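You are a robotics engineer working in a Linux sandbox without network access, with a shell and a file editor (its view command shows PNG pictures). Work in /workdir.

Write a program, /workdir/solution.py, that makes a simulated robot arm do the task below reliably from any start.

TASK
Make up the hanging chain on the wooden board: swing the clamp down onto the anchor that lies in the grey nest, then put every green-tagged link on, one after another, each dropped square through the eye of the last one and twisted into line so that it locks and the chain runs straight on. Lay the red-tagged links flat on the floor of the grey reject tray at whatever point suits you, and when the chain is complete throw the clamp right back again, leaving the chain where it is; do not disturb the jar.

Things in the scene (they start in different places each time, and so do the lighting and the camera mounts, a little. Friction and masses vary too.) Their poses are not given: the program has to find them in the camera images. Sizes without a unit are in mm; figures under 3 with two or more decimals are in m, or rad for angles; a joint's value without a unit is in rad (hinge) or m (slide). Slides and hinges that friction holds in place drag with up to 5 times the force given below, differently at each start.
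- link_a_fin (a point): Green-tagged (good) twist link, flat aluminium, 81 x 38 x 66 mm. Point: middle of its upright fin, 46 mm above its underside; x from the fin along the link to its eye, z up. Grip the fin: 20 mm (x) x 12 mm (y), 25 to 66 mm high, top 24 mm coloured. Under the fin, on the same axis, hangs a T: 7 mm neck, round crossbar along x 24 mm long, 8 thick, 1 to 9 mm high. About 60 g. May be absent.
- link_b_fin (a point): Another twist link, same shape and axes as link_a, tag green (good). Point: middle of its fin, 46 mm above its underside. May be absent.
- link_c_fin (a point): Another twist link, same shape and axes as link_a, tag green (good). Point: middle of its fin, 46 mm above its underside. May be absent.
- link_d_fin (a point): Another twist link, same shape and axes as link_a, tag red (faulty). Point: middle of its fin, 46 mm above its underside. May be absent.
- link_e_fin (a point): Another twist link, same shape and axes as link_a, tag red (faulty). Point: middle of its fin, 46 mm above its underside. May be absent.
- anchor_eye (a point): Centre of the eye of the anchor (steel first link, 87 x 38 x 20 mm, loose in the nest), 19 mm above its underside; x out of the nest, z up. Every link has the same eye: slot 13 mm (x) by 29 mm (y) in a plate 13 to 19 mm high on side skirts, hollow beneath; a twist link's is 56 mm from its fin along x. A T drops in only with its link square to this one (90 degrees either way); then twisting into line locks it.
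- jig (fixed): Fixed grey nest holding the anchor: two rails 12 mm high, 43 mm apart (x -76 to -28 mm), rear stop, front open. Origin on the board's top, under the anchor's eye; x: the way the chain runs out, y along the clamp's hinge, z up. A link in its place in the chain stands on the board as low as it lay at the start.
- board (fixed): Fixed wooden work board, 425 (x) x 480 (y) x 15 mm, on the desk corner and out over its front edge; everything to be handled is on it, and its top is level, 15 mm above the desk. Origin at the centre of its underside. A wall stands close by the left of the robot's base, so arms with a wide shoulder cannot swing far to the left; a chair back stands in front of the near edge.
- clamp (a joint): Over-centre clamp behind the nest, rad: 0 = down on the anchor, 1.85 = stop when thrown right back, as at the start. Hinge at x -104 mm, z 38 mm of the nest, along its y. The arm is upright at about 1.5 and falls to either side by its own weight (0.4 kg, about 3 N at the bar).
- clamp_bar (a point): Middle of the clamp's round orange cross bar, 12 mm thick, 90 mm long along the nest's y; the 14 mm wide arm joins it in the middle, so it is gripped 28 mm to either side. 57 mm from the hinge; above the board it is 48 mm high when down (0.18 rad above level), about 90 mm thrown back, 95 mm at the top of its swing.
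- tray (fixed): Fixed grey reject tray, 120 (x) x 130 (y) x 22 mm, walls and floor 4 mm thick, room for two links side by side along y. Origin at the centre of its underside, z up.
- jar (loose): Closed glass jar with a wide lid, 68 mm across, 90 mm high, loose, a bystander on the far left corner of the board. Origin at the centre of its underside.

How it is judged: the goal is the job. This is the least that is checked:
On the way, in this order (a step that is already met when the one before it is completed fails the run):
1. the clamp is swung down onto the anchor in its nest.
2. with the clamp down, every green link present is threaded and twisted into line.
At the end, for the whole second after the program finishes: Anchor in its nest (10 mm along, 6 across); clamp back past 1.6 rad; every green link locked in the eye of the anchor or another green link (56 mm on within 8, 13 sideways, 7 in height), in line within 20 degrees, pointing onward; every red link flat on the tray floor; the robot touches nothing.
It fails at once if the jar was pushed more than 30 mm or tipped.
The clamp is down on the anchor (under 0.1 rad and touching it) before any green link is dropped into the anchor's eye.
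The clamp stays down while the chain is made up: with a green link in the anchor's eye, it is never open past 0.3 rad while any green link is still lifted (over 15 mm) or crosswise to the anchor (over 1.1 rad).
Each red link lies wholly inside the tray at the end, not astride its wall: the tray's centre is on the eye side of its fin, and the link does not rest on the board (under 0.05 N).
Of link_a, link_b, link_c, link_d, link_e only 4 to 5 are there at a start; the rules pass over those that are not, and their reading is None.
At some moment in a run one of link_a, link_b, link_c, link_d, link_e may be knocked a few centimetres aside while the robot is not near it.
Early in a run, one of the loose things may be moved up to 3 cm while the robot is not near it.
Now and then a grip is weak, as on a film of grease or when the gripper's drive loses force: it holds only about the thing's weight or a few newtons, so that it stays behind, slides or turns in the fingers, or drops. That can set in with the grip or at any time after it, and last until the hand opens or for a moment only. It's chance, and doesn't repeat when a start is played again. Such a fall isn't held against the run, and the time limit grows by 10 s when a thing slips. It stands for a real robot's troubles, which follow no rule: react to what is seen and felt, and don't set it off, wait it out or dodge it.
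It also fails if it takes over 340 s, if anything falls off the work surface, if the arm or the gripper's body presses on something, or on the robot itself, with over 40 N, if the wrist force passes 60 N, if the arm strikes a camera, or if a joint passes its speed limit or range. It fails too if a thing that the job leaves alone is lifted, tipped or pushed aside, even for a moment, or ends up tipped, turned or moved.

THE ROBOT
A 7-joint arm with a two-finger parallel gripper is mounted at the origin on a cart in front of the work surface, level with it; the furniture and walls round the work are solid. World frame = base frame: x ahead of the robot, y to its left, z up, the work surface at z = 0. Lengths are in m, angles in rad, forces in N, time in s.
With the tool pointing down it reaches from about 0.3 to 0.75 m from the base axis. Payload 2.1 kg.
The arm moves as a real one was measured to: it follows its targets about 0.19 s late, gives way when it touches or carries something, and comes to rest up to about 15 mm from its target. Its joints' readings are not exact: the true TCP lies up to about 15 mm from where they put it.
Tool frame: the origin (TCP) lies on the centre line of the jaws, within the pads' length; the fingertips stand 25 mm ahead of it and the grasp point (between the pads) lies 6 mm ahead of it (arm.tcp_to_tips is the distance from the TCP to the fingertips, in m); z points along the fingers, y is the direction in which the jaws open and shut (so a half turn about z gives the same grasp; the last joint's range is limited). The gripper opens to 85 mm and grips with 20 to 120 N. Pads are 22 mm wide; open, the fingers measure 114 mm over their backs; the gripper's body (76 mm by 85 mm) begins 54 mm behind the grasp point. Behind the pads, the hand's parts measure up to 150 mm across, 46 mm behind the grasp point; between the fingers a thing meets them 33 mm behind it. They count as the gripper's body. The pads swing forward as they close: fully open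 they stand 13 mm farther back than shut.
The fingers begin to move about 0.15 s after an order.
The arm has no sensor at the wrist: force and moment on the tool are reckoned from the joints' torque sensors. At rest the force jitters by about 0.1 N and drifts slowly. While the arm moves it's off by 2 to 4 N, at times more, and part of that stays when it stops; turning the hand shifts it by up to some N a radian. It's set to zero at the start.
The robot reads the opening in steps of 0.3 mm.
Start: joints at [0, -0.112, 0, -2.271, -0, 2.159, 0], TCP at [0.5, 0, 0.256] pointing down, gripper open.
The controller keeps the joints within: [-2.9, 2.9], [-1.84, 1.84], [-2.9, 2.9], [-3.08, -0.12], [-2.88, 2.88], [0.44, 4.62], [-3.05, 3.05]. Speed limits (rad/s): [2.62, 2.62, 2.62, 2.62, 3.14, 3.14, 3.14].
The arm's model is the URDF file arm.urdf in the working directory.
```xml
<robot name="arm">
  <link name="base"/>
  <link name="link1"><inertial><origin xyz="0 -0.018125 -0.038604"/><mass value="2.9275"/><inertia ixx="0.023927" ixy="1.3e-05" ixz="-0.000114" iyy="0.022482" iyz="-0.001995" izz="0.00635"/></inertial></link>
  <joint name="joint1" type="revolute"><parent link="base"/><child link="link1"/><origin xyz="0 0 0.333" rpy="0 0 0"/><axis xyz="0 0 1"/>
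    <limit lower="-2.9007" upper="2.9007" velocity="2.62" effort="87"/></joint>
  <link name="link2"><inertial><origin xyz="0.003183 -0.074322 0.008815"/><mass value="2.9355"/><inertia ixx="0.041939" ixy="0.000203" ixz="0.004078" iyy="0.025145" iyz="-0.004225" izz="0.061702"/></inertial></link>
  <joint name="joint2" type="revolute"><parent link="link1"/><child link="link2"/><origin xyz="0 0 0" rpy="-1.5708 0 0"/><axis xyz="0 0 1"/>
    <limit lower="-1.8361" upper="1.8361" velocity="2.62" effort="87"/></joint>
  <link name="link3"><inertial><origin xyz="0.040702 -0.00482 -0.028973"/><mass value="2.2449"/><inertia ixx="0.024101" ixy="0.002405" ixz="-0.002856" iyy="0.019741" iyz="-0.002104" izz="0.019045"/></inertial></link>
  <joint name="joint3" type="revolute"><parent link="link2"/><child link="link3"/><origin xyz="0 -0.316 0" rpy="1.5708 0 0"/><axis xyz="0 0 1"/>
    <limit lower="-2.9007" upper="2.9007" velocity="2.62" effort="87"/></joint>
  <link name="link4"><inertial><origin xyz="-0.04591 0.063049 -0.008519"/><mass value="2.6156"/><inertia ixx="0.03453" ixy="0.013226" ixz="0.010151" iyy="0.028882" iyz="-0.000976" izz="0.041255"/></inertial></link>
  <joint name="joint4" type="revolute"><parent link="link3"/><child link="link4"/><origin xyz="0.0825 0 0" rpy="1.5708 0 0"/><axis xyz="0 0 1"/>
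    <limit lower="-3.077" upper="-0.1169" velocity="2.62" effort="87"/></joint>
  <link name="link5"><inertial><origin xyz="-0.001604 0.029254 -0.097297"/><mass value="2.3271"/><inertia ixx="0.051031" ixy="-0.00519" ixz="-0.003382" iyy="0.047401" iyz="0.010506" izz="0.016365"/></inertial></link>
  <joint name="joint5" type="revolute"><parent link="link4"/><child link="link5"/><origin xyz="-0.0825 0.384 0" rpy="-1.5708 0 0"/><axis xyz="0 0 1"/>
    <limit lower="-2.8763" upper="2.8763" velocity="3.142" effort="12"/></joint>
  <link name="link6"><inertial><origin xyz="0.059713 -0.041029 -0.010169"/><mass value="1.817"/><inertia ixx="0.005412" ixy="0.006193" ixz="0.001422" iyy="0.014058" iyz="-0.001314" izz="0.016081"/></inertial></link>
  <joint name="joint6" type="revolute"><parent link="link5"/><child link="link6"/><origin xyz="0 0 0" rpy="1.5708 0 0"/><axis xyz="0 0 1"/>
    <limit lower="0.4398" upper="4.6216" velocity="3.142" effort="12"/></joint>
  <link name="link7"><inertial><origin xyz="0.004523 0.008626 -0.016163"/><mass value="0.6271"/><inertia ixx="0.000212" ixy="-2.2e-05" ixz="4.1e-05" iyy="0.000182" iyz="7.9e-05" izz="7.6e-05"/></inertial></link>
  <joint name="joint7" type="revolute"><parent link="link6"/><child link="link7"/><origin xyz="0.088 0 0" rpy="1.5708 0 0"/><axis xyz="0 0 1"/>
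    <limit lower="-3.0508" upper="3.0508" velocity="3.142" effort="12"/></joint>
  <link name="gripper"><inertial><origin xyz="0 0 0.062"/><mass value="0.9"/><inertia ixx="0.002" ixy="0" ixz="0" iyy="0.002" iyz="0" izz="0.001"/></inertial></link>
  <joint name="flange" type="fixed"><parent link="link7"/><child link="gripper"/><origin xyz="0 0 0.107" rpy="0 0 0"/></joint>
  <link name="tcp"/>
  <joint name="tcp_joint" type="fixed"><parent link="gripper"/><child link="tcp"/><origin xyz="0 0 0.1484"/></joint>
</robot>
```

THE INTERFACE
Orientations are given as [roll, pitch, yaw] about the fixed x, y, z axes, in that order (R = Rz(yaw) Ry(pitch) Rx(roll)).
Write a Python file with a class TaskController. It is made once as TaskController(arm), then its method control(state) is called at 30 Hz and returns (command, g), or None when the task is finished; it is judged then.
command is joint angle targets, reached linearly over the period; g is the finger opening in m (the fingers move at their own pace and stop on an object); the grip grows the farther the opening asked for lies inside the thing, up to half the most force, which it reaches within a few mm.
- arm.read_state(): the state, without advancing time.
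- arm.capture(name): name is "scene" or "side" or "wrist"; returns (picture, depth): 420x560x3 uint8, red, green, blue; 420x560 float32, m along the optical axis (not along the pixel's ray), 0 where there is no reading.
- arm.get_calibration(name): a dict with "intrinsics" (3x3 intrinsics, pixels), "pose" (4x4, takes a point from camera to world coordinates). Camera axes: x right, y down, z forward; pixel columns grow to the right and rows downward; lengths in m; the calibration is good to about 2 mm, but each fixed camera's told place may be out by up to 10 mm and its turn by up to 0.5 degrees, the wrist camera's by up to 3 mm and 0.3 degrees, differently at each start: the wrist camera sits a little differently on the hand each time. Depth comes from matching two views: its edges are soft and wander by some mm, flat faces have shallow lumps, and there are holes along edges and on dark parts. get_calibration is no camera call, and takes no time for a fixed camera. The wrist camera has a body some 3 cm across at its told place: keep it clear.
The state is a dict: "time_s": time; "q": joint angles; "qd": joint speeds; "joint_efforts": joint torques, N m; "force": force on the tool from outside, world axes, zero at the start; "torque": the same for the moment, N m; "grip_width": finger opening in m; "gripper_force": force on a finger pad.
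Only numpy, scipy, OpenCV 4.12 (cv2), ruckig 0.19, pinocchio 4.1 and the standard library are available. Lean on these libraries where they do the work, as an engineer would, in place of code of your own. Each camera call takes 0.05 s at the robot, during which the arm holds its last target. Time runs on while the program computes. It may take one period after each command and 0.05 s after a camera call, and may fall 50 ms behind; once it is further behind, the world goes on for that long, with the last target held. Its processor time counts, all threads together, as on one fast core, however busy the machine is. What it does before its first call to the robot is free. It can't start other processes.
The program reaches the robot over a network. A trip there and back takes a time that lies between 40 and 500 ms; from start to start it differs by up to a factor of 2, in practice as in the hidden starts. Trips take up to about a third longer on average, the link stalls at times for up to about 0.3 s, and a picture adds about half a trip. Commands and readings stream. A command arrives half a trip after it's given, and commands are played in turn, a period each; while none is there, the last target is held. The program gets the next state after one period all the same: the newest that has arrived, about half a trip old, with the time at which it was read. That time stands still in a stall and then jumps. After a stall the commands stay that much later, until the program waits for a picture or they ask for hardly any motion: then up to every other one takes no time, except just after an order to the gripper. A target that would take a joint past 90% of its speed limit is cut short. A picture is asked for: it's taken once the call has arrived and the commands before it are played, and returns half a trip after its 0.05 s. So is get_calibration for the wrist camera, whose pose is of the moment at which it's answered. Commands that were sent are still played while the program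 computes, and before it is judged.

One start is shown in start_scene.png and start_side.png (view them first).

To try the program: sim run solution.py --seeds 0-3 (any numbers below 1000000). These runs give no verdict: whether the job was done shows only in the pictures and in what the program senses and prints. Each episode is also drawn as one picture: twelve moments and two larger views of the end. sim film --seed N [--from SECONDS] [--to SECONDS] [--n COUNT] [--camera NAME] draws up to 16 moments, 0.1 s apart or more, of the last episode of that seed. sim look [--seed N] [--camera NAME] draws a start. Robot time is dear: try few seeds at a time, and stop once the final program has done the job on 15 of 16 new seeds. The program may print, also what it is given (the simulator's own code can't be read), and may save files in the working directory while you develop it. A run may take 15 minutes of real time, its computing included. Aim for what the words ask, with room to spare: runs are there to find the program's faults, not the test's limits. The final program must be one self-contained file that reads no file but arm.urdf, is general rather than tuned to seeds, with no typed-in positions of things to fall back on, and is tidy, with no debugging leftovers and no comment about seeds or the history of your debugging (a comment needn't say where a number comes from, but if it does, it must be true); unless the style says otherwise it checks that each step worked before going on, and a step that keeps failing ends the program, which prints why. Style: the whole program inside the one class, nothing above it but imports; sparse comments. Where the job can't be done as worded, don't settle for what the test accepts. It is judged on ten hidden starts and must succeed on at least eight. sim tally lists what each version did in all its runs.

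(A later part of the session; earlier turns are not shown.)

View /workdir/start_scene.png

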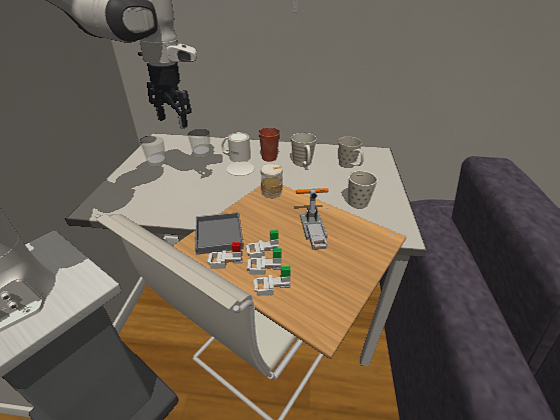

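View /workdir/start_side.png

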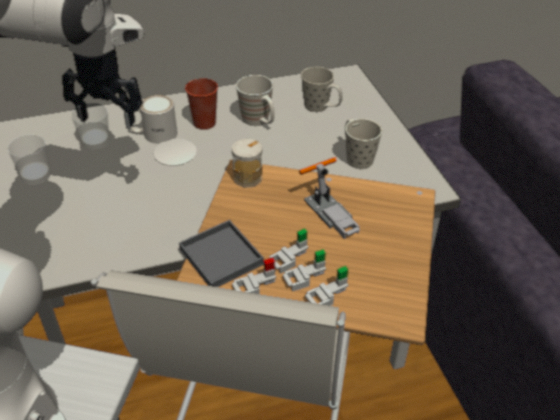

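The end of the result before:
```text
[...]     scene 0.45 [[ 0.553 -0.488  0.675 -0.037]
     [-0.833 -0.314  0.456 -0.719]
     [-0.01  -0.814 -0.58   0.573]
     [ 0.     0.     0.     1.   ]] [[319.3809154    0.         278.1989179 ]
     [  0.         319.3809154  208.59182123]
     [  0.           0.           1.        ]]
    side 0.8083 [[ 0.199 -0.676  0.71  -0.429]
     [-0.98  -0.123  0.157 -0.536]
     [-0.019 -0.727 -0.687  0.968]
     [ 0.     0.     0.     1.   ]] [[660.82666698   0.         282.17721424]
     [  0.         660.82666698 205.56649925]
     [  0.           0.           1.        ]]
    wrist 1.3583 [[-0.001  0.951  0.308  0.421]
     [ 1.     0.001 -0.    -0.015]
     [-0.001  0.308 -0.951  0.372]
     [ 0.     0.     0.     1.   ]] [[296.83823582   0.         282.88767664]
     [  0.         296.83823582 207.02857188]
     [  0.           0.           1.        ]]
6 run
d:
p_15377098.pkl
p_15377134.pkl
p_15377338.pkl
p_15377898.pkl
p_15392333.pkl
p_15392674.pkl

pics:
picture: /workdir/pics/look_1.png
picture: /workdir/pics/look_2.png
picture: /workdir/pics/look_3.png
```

```bash
cd /workdir; ls pics d; cat > top.py <<'E'
import numpy as np, pickle, glob, cv2
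def cloud(cap,cal):
    rgb,d=cap;K=cal['intrinsics'];T=cal['pose']
    v,u=np.mgrid[:420,:560]
    P=np.stack([(u-K[0,2])/K[0,0]*d,(v-K[1,2])/K[1,1]*d,d],-1)@T[:3,:3].T+T[:3,3]
    return P[d>0],rgb[d>0]
if __name__=='__main__':
  ims=[]
  for f in sorted(glob.glob('d/p_*')):
    o=pickle.load(open(f,'rb'))
    im=np.zeros((500,500,3),np.uint8)
    P,C=map(np.concatenate,zip(*[cloud(*o[c]) for c in('scene','side')]))
    k=np.argsort(P[:,2]);P=P[k];C=C[k]
    for p,c in zip(P,C):
        if p[2]>-0.03 and p[2]<.22: cv2.circle(im,(int((0.1-p[1])*500),int((1.0-p[0])*500)),1,tuple(int(x) for x in c[::-1]),-1)
    for i in range(0,500,50): im[i,::4]=255; im[::4,i]=255
    m=(P[:,0]>0.1)&(P[:,0]<0.33)&(P[:,1]<-0.2)&(P[:,1]>-0.7)&(P[:,2]>0.03)
    print(f,np.percentile(P[m],[1,50,99],axis=0).round(3))
    ims.append(im)
  cv2.imwrite('pics/top.png',np.vstack([np.hstack(ims[:3]),np.hstack(ims[3:6])]))
E
python3 top.py
```

View /workdir/pics/top.png

View /workdir/pics/look_1.png

```text
d:
p_15377098.pkl
p_15377134.pkl
p_15377338.pkl
p_15377898.pkl
p_15392333.pkl
p_15392674.pkl

pics:
look_1.png
look_2.png
look_3.png
d/p_15377098.pkl [[ 0.184 -0.505  0.031]
 [ 0.22  -0.365  0.126]
 [ 0.325 -0.204  0.148]]
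d/p_15377134.pkl [[ 0.178 -0.509  0.031]
 [ 0.212 -0.366  0.121]
 [ 0.322 -0.204  0.155]]
d/p_15377338.pkl [[ 0.186 -0.507  0.031]
 [ 0.219 -0.367  0.125]
 [ 0.311 -0.204  0.144]]
d/p_15377898.pkl [[ 0.181 -0.498  0.031]
 [ 0.22  -0.358  0.125]
 [ 0.326 -0.203  0.148]]
d/p_15392333.pkl [[ 0.182 -0.505  0.031]
 [ 0.217 -0.359  0.126]
 [ 0.325 -0.203  0.151]]
d/p_15392674.pkl [[ 0.179 -0.505  0.031]
 [ 0.214 -0.364  0.123]
 [ 0.325 -0.204  0.15 ]]
```

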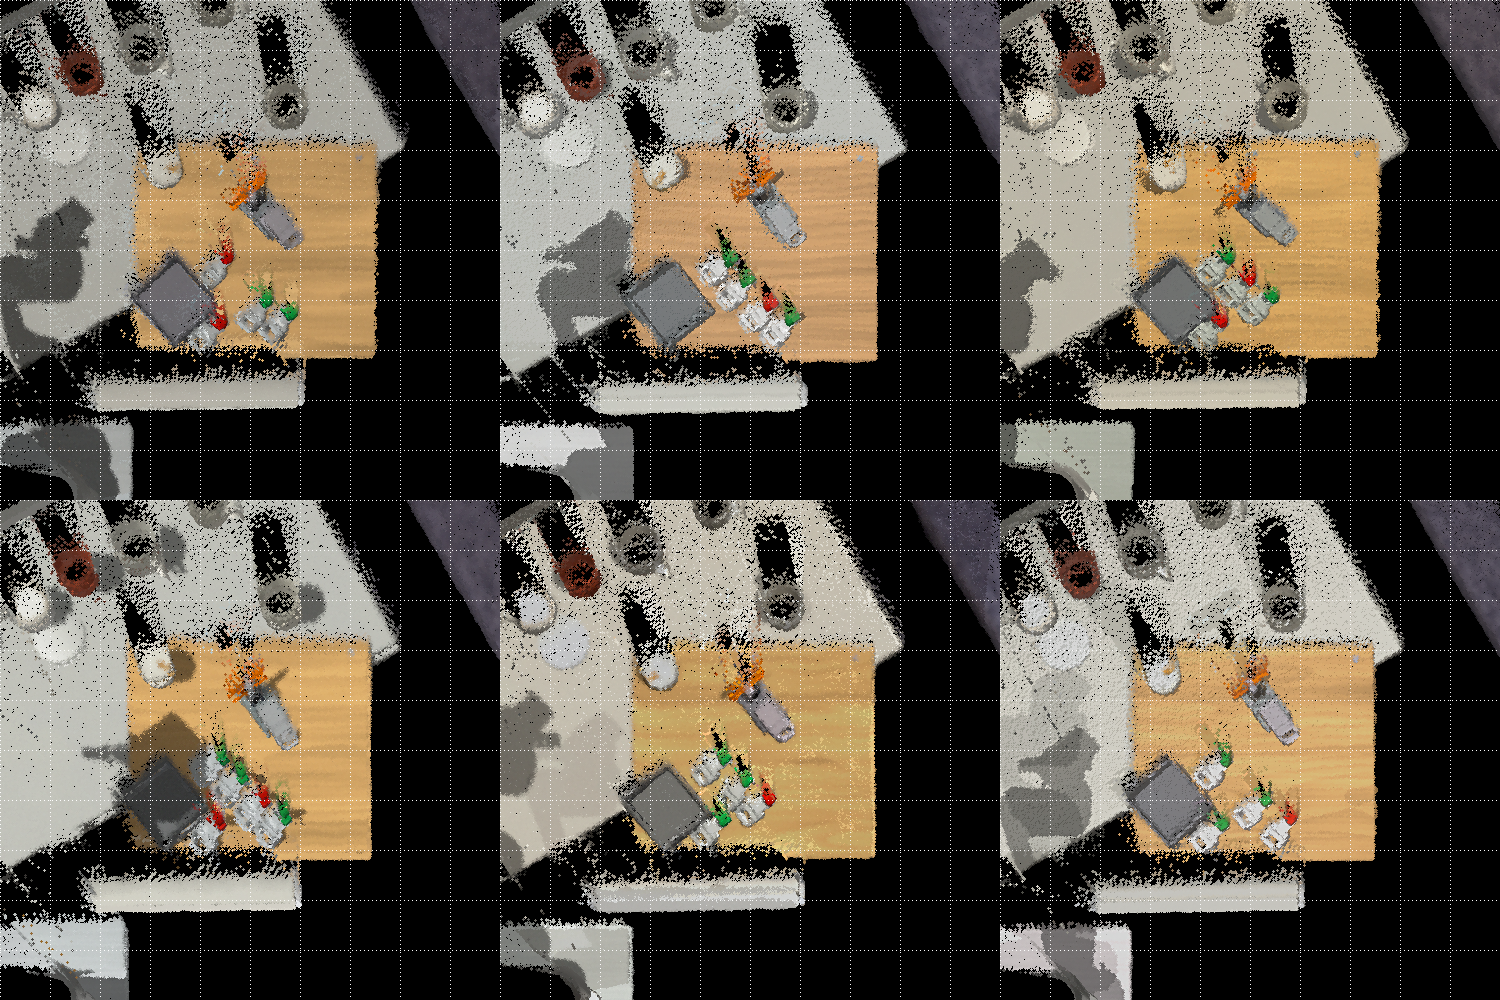

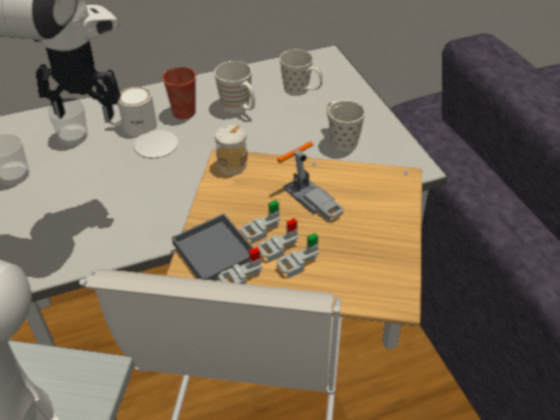

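```bash
cd /workdir; cat > probe2.py <<'E'
import numpy as np, pickle, os, time, pinocchio as pin
from scipy.spatial.transform import Rotation as Rot
class TaskController:
    def __init__(s, arm):
        s.arm=arm; s.m=pin.buildModelFromUrdf('arm.urdf'); s.d=s.m.createData(); s.f=s.m.getFrameId('tcp')
        s.gen=s.run(); s.log=[]; s.caps=[]; s.g=0.085
    def fk(s,q):
        pin.framesForwardKinematics(s.m,s.d,q); return s.d.oMf[s.f].homogeneous.copy()
    def ik(s,p,yaw,q):
        R=Rot.from_euler('xyz',[np.pi,0,yaw]).as_matrix(); q=q.copy()
        for i in range(8):
            T=s.fk(q); e=np.r_[p-T[:3,3],pin.log3(R@T[:3,:3].T)]
            J=pin.computeFrameJacobian(s.m,s.d,q,s.f,pin.LOCAL_WORLD_ALIGNED); J[:,2]=0
            q+=np.linalg.pinv(J)@e
            if abs(e).max()<1e-5:break
        return q
    def control(s, st):
        s.st=st
        try: next(s.gen)
        except StopIteration:
            pickle.dump((s.log,s.caps),open('d/probe2.pkl','wb')); return None
        s.log.append((st,s.q.copy(),s.g)); return s.q,s.g
    def move(s,p,yaw,T):
        a=s.x.copy(); b=np.r_[p,yaw]; n=int(T*30)
        for i in range(1,n+1):
            t=i/n; s.x=a+(b-a)*t**3*(10-15*t+6*t*t); s.q=s.ik(s.x[:3],s.x[3],s.q); yield
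    def wait(s,T):
        for i in range(int(T*30)): yield
    def cap(s):
        c=s.arm.capture('wrist'); cal=s.arm.get_calibration('wrist'); st=s.arm.read_state()
        s.caps.append((c,cal,st)); T=s.fk(st['q'])
        print(round(st['time_s'],2),((T[:3,3]-s.x[:3])*1000).round(1),((st['q']-s.q)*1000).round(1),st['force'].round(1),(np.linalg.inv(T)@cal['pose'])[:3,3].round(5))
    def run(s):
        s.q=s.st['q'].copy(); s.x=np.r_[s.fk(s.q)[:3,3],0]
        for p,y,T in [((.42,-.36,.26),-.75,2.5),((.55,-.45,.24),-.75,1.5),((.53,-.48,.15),-.9,1.5),((.53,-.48,.15),.6,2),((.40,-.44,.15),-.75,2),((.40,-.44,.12),-.75,1)]:
            yield from s.move(p,y,T); yield from s.wait(1); s.cap()
        s.g=0.012
        for d in [(.001,0,0)]*4+[(-.002,0,0)]*4+[(0,.002,0)]*3:
            yield from s.move(s.x[:3]+d,s.x[3],.2); yield from s.wait(.8); print((s.fk(s.st['q'])[:3,3]*1000).round(1),(s.x[:3]*1000).round(1))
        s.cap()
E
sim run probe2.py --seeds 0; python3 -c "
import pickle,cv2,numpy as np
l,c=pickle.load(open('d/probe2.pkl','rb'))
im=[x[0][0][...,::-1] for x in c]
cv2.imwrite('pics/w.png',np.vstack([np.hstack(im[:3]),np.hstack([im[3],im[4],im[6]])]))
def h(x):
    d=x[0][1];K=x[1]['intrinsics'];T=x[1]['pose'];v,u=np.mgrid[:420,:560]
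    P=np.stack([(u-K[0,2])/K[0,0]*d,(v-K[1,2])/K[1,1]*d,d],-1)@T[:3,:3].T+T[:3,3]
    i=cv2.applyColorMap(np.clip((P[...,2]+.005)/.11*255,0,255).astype('u1'),cv2.COLORMAP_TURBO);i[d==0]=0;return i
im=[h(x) for x in c]
cv2.imwrite('pics/wd.png',np.vstack([np.hstack(im[:3]),np.hstack([im[3],im[4],im[6]])]))
"
```

View /workdir/pics/w.png

View /workdir/pics/wd.png

```text
seed 0: ran (32.15 s)
  peaks (forces smoothed over 0.04 s; joint_speed as a share of its limit): {'wrist_N': 0.6, 'joint_speed': 0.44}
  printed:
    3.88 [-0.8  1.9 -4. ] [  9.5  -9.   -7.8 -25.2   0.   28.4 -11. ] [ 3.  -0.9 -2. ] [-0.07958  0.01546 -0.11661]
    6.86 [-3.  -0.4 -3.3] [ -1.1 -13.9  -2.3 -33.2   0.   28.8 -13.9] [ 1.8 -1.1 -2.3] [-0.07958  0.01545 -0.11661]
    9.82 [-1.3  3.6 -1.2] [  4.7   4.   -2.3   7.6   0.  -21.9 -10.1] [ 2.4 -2.1  0.7] [-0.07958  0.01546 -0.11661]
    13.28 [-1.3  3.6 -1.2] [  4.8   4.   -2.3   7.6   0.  -21.7  14.9] [-2.3  0.6 -0.6] [-0.07959  0.01546 -0.11662]
    16.72 [ 3.   0.1 -6. ] [  6.3  26.3  -2.3  27.8   0.  -23.3  -9.4] [ 3.3 -2.4 -1.6] [-0.07958  0.01546 -0.11662]
    19.16 [-0.4  3.8 -0.7] [  6.3   2.6  -2.3   6.7   0.  -22.6  -9.4] [ 2.2 -1.2 -0.3] [-0.07958  0.01545 -0.11661]
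    [ 399.6 -436.2  119.3] [ 401. -440.  120.]
    [ 399.6 -436.2  119.3] [ 402. -440.  120.]
    [ 399.6 -436.2  119.3] [ 403. -440.  120.]
    [ 399.6 -436.2  119.3] [ 404. -440.  120.]
    [ 399.6 -436.2  119.3] [ 402. -440.  120.]
    [ 399.6 -436.2  119.3] [ 400. -440.  120.]
    [ 398.9 -436.9  119.3] [ 398. -440.  120.]
    [ 397.3 -437.2  118.4] [ 396. -440.  120.]
    [ 396.7 -436.6  117.4] [ 396. -438.  120.]
    [ 396.2 -436.   116.4] [ 396. -436.  120.]
    [ 395.6 -435.4  115.4] [ 396. -434.  120.]
    30.77 [-0.4 -1.4 -4.6] [  0.3  20.3  -2.3  23.1   0.  -23.6  -9.2] [ 3.1 -0.9 -0.7] [-0.07959  0.01546 -0.11661]
seed 0 drawn, picture: /workdir/pics/film_7_0.png
1 run
```

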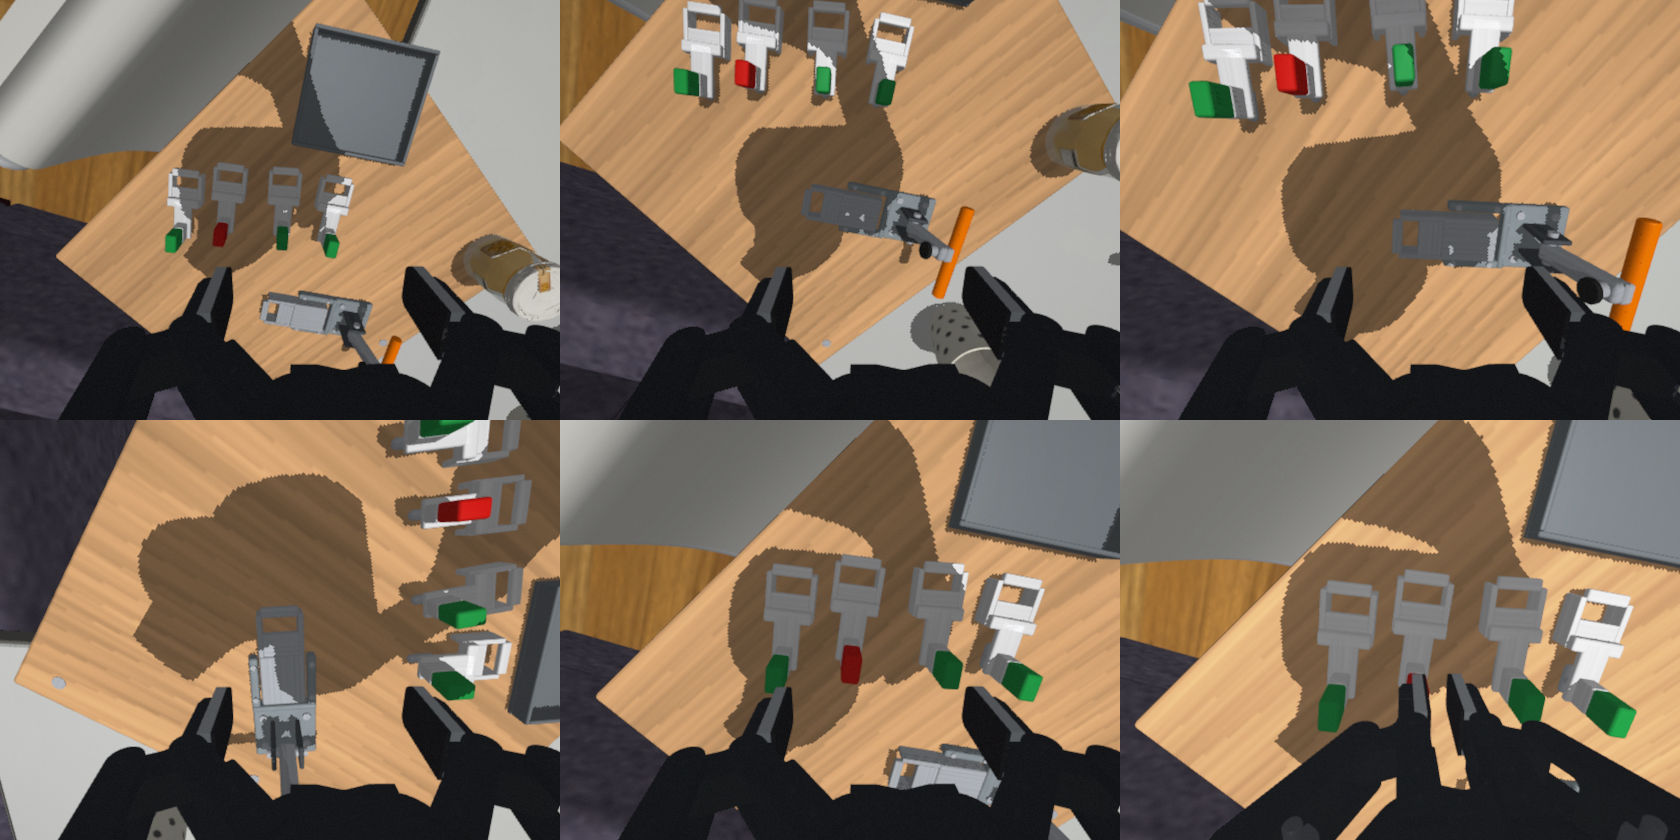

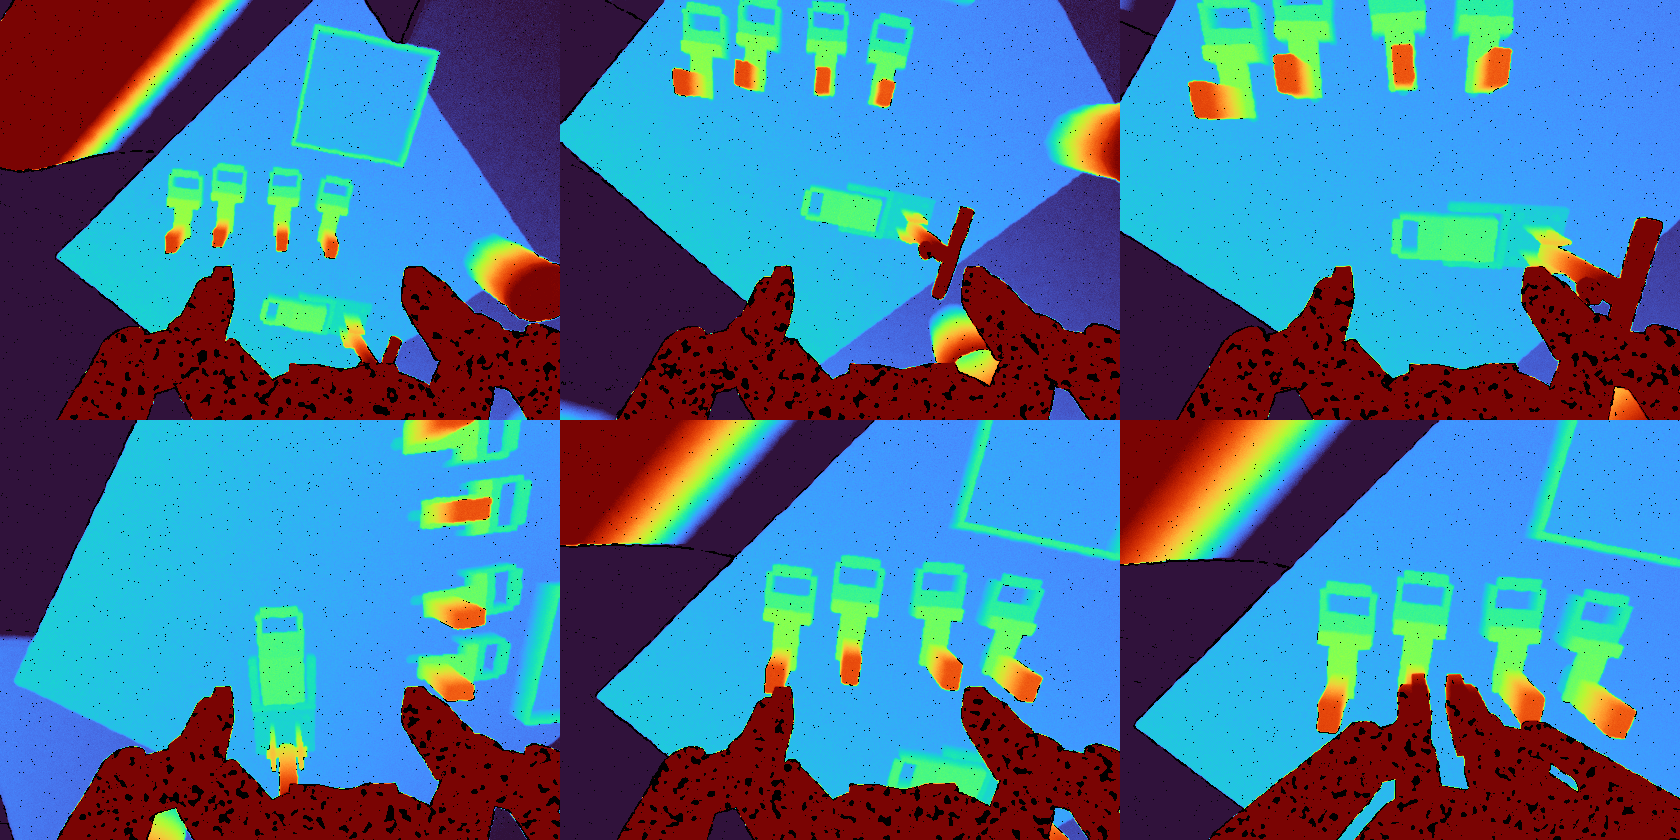

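```bash
cd /workdir; cat > an.py <<'E'
import pickle,cv2,numpy as np
l,c=pickle.load(open('d/probe2.pkl','rb'))
def cl(x):
    d=x[0][1];K=x[1]['intrinsics'];T=x[1]['pose'];v,u=np.mgrid[:420,:560]
    return np.stack([(u-K[0,2])/K[0,0]*d,(v-K[1,2])/K[1,1]*d,d],-1)@T[:3,:3].T+T[:3,3]
outs=[]
for x in c:
    P=cl(x); hsv=cv2.cvtColor(x[0][0],cv2.COLOR_RGB2HSV)
    m=(hsv[...,0]>8)&(hsv[...,0]<25)&(hsv[...,1]>70)&(abs(P[...,2]-.015)<.03)&(x[0][1]>0)
    Q=P[m];A=np.c_[Q[:,:2]-[.45,-.45],np.ones(len(Q))];k=np.ones(len(Q),bool)
    for i in range(4):
        a=np.linalg.lstsq(A[k],Q[k,2],rcond=None)[0];r=Q[:,2]-A@a;k=abs(r)<.002
    print(a.round(4),r[k].std().round(5), x[1]['pose'][:3,3].round(3))
    H=P[...,2]-(P[...,:2]-[.45,-.45])@a[:2]-a[2]
    g=(hsv[...,1]>100)&((abs(hsv[...,0].astype(int)-65)<20)|(hsv[...,0]<4)|(hsv[...,0]>172))&(H>.062)&(H<.07)
    n,lab=cv2.connectedComponents(cv2.dilate(g.astype('u1'),None))
    for i in range(1,n):
        k=(lab==i)&g
        if k.sum()>30: print('    ',(P[k].mean(0)*1000).round(1),np.median(H[k]).round(4),k.sum())
    outs.append((P,H))
def top(i,cx,cy,w):
    P,H=outs[i];im=np.zeros((800,800,3),'u1');m=(c[i][0][1]>0)&(H<.08)
    Q=P[m];h=H[m];col=cv2.applyColorMap(np.clip(h/.035*255,0,255).astype('u1')[:,None],cv2.COLORMAP_TURBO)[:,0]
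    for k in np.argsort(h):
        cv2.circle(im,(int((cy-Q[k,1])/w*800+400),int((cx-Q[k,0])/w*800+400)),2,col[k].tolist(),-1)
    return im
a=np.hstack([top(6,.37,-.43,.16),top(3,.56,-.46,.16)])
b=np.hstack([cv2.resize(c[6][0][0][130:330,330:530,::-1],(800,800),interpolation=cv2.INTER_CUBIC),cv2.resize(c[3][0][0][30:230,360:560,::-1],(800,800),interpolation=cv2.INTER_CUBIC)])
cv2.imwrite('pics/a.png',np.vstack([a,b]))
im=np.full((1400,1600,3),255,'u1')
q=np.array([s['q'] for s,_,_ in l]);u=np.array([b for _,b,_ in l]);t=np.array([s['time_s'] for s,_,_ in l])
for j in range(7):
    lo,hi=min(u[:,j].min(),q[:,j].min()),max(u[:,j].max(),q[:,j].max())
    for y,col in((u,(255,0,0)),(q,(0,0,255))):
        cv2.polylines(im,[np.c_[np.arange(len(q))*1600/len(q),200*j+195-190*(y[:,j]-lo)/(hi-lo)].astype('i4')],False,col)
cv2.imwrite('pics/j.png',im)
np.set_printoptions(linewidth=200,suppress=True)
for i in range(100,190,3): print(round(t[i],3),(u[i]*1000).round(0),((u[i]-q[i])*1000).round(1),l[i][0]['force'].round(1))
E
python3 an.py
```

View /workdir/pics/a.png

```text
[ 0.0027 -0.0266  0.0217] 0.00074 [ 0.349 -0.315  0.372]
     [ 399.6 -452.4   87.1] 0.0657 171
     [ 370.7 -494.4   88.1] 0.0659 178
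     [ 447.6 -407.    86.2] 0.0659 160
     [ 490.5 -374.    85.2] 0.0658 160
[ 0.0017 -0.0294  0.0198] 0.00074 [ 0.477 -0.407  0.353]
     [ 401.6 -451.5   85.4] 0.0658 348
     [ 449.5 -405.9   84.3] 0.0659 310
     [ 372.  -493.1   86.7] 0.066 354
     [ 492.2 -373.4   83.3] 0.0658 311
[ 0.0002 -0.0291  0.0192] 0.00067 [ 0.468 -0.426  0.267]
     [ 449.7 -404.6   83.8] 0.066 707
     [ 492.2 -371.8   82.7] 0.0659 766
     [ 401.9 -450.    84.9] 0.0658 781
     [ 372.8 -491.9   86.1] 0.0659 783
[ 0.007  -0.0288  0.0188] 0.00067 [ 0.473 -0.535  0.266]
     [ 376.  -488.8   84.6] 0.0654 218
     [ 400.6 -448.9   84.1] 0.0659 708
     [ 448.4 -403.2   82.9] 0.0658 521
     [ 491.3 -369.9   82.2] 0.0657 430
[ 0.0003 -0.0273  0.0194] 0.00066 [ 0.335 -0.4    0.262]
     [ 399.5 -450.9   85.2] 0.0659 467
     [ 447.7 -405.1   83.8] 0.0658 473
     [ 370.  -491.9   86.1] 0.0659 410
     [ 490.7 -372.    82.7] 0.0657 487
[ 0.0009 -0.0268  0.0195] 0.00065 [ 0.332 -0.396  0.237]
     [ 399.7 -450.    85.2] 0.066 596
     [ 445.1 -406.6   83.5] 0.0652 258
     [ 365.5 -487.3   85.7] 0.0653 139
     [ 490.5 -371.2   82.8] 0.0657 656
[ 0.0007 -0.0267  0.0195] 0.00065 [ 0.328 -0.395  0.234]
     [ 446.7 -403.6   83.7] 0.0658 594
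     [ 371.3 -491.6   86.2] 0.0659 649
     [ 490.4 -371.1   82.8] 0.0657 685
3.267 [ -709.    39.     0. -2082.    -0.  2120.    41.] [ -9.5   9.    7.8  25.2  -0.  -28.4  11. ] [ 3.4 -0.6 -1.9]
3.358 [ -709.    39.     0. -2082.    -0.  2120.    41.] [ -9.5   9.    7.8  25.2  -0.  -28.4  11. ] [ 3.1 -0.8 -2. ]
3.917 [ -709.    39.     0. -2081.    -0.  2120.    41.] [ -9.5   9.4   7.8  25.6  -0.  -28.5  11. ] [ 3.  -0.8 -2.2]
4.017 [ -708.    44.     0. -2075.    -0.  2119.    42.] [ -9.2  14.5   7.8  31.4  -0.  -29.2  11.3] [ 2.8 -0.8 -2.1]
4.117 [ -707.    59.     0. -2059.    -0.  2117.    43.] [ -8.3  29.1   7.8  48.2  -0.  -31.4  12.2] [ 3.  -0.9 -2. ]
4.217 [ -706.    85.     0. -2028.    -0.  2113.    44.] [ -6.7  55.5   7.8  79.1  -0.  -35.9  13.8] [ 3.3 -0.7 -1.8]
4.3 [ -704.   123.     0. -1982.    -0.  2105.    46.] [ -4.6  93.5   7.8 124.3  -0.  -43.4  15.9] [ 3.1 -0.7 -2.2]
4.417 [ -701.   172.     0. -1922.    -0.  2094.    49.] [ -1.9 138.7   7.8 179.4  -0.  -54.2  18.4] [ 1.9 -0.4 -2.9]
4.517 [ -698.   228.     0. -1850.    -0.  2079.    52.] [  1.  185.3   7.8 238.6  -0.  -68.3  20.8] [ 1.5 -1.2 -1.3]
4.625 [ -695.   290.     0. -1769.    -0.  2059.    55.] [  3.8 224.6   7.7 292.   -0.  -84.6  22.9] [ 0.2 -1.  -0.7]
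4.725 [ -693.   352.     0. -1685.    -0.  2036.    57.] [   6.5  254.4    7.   337.2   -0.  -101.5   24.3] [ 0.2 -0.1 -0.4]
4.808 [ -690.   411.     0. -1602.    -0.  2012.    60.] [   8.8  277.9    5.5  376.5   -0.  -118.3   24.9] [ 0.  -0.7 -0.9]
4.9 [ -688.   462.     0. -1527.    -0.  1989.    62.] [  10.4  282.9    3.7  393.1   -0.  -130.1   24.5] [ 0.6 -0.4 -1.4]
5.008 [ -687.   503.     0. -1466.    -0.  1970.    63.] [   9.9  261.1    2.6  373.8   -0.  -131.9   22.9] [ 0.2 -0.9 -1.9]
5.117 [ -686.   531.     0. -1425.    -0.  1956.    64.] [   8.   222.6    2.3  328.6   -0.  -123.7   20.9] [ 0.3 -1.5 -0.6]
5.208 [ -686.   545.     0. -1404.    -0.  1949.    64.] [   6.1  181.8    2.3  276.3   -0.  -110.4   19. ] [-0.2 -2.4  0.5]
5.325 [ -686.   548.     0. -1398.    -0.  1947.    64.] [  3.7 122.5   2.3 195.3  -0.  -86.3  16.8] [ 1.7 -0.5 -2.8]
5.417 [ -686.   548.     0. -1398.    -0.  1947.    64.] [  2.3  81.8   2.3 138.3  -0.  -68.3  15.5] [ 1.3 -1.1 -0.8]
5.517 [ -686.   548.     0. -1398.    -0.  1947.    64.] [  1.5  48.6   2.3  91.   -0.  -52.8  14.6] [ 1.8 -2.2 -1. ]
5.617 [ -686.   548.     0. -1398.    -0.  1947.    64.] [  1.1  27.8   2.3  60.6  -0.  -42.5  14.2] [ 0.9 -1.2 -0.8]
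5.717 [ -686.   548.     0. -1398.    -0.  1947.    64.] [  1.1  17.7   2.3  44.7  -0.  -36.3  14. ] [ 1.9 -1.7 -1.8]
5.825 [ -686.   548.     0. -1398.    -0.  1947.    64.] [  1.1  14.2   2.3  37.3  -0.  -32.5  14. ] [ 1.4 -1.2 -1.7]
5.925 [ -686.   548.     0. -1398.    -0.  1947.    64.] [  1.1  13.9   2.3  34.8  -0.  -30.4  13.9] [ 2.1 -1.4 -1.9]
5.992 [ -686.   548.     0. -1398.    -0.  1947.    64.] [  1.1  13.9   2.3  33.8  -0.  -29.5  13.9] [ 2.1 -1.1 -2. ]
6.125 [ -686.   548.     0. -1398.    -0.  1947.    64.] [  1.1  13.9   2.3  33.2  -0.  -28.9  13.9] [ 2.  -1.1 -2.2]
6.217 [ -686.   548.     0. -1398.    -0.  1947.    64.] [  1.1  13.9   2.3  33.2  -0.  -28.8  13.9] [ 2.  -1.2 -2.2]
6.3 [ -686.   548.     0. -1398.    -0.  1947.    64.] [  1.1  13.9   2.3  33.2  -0.  -28.8  13.9] [ 2.  -1.2 -2.2]
6.908 [ -686.   549.     0. -1398.    -0.  1947.    64.] [  1.   14.    2.3  33.1  -0.  -28.6  14. ] [ 2.  -1.  -2.3]
7.008 [ -686.   549.     0. -1400.    -0.  1949.    65.] [  0.5  14.7   2.3  31.8  -0.  -26.6  15. ] [ 2.2 -1.3 -2.1]
7.092 [ -688.   551.     0. -1403.    -0.  1955.    68.] [ -1.1  16.9   2.3  28.2  -0.  -20.8  18.1] [ 1.9 -1.  -2.4]
```

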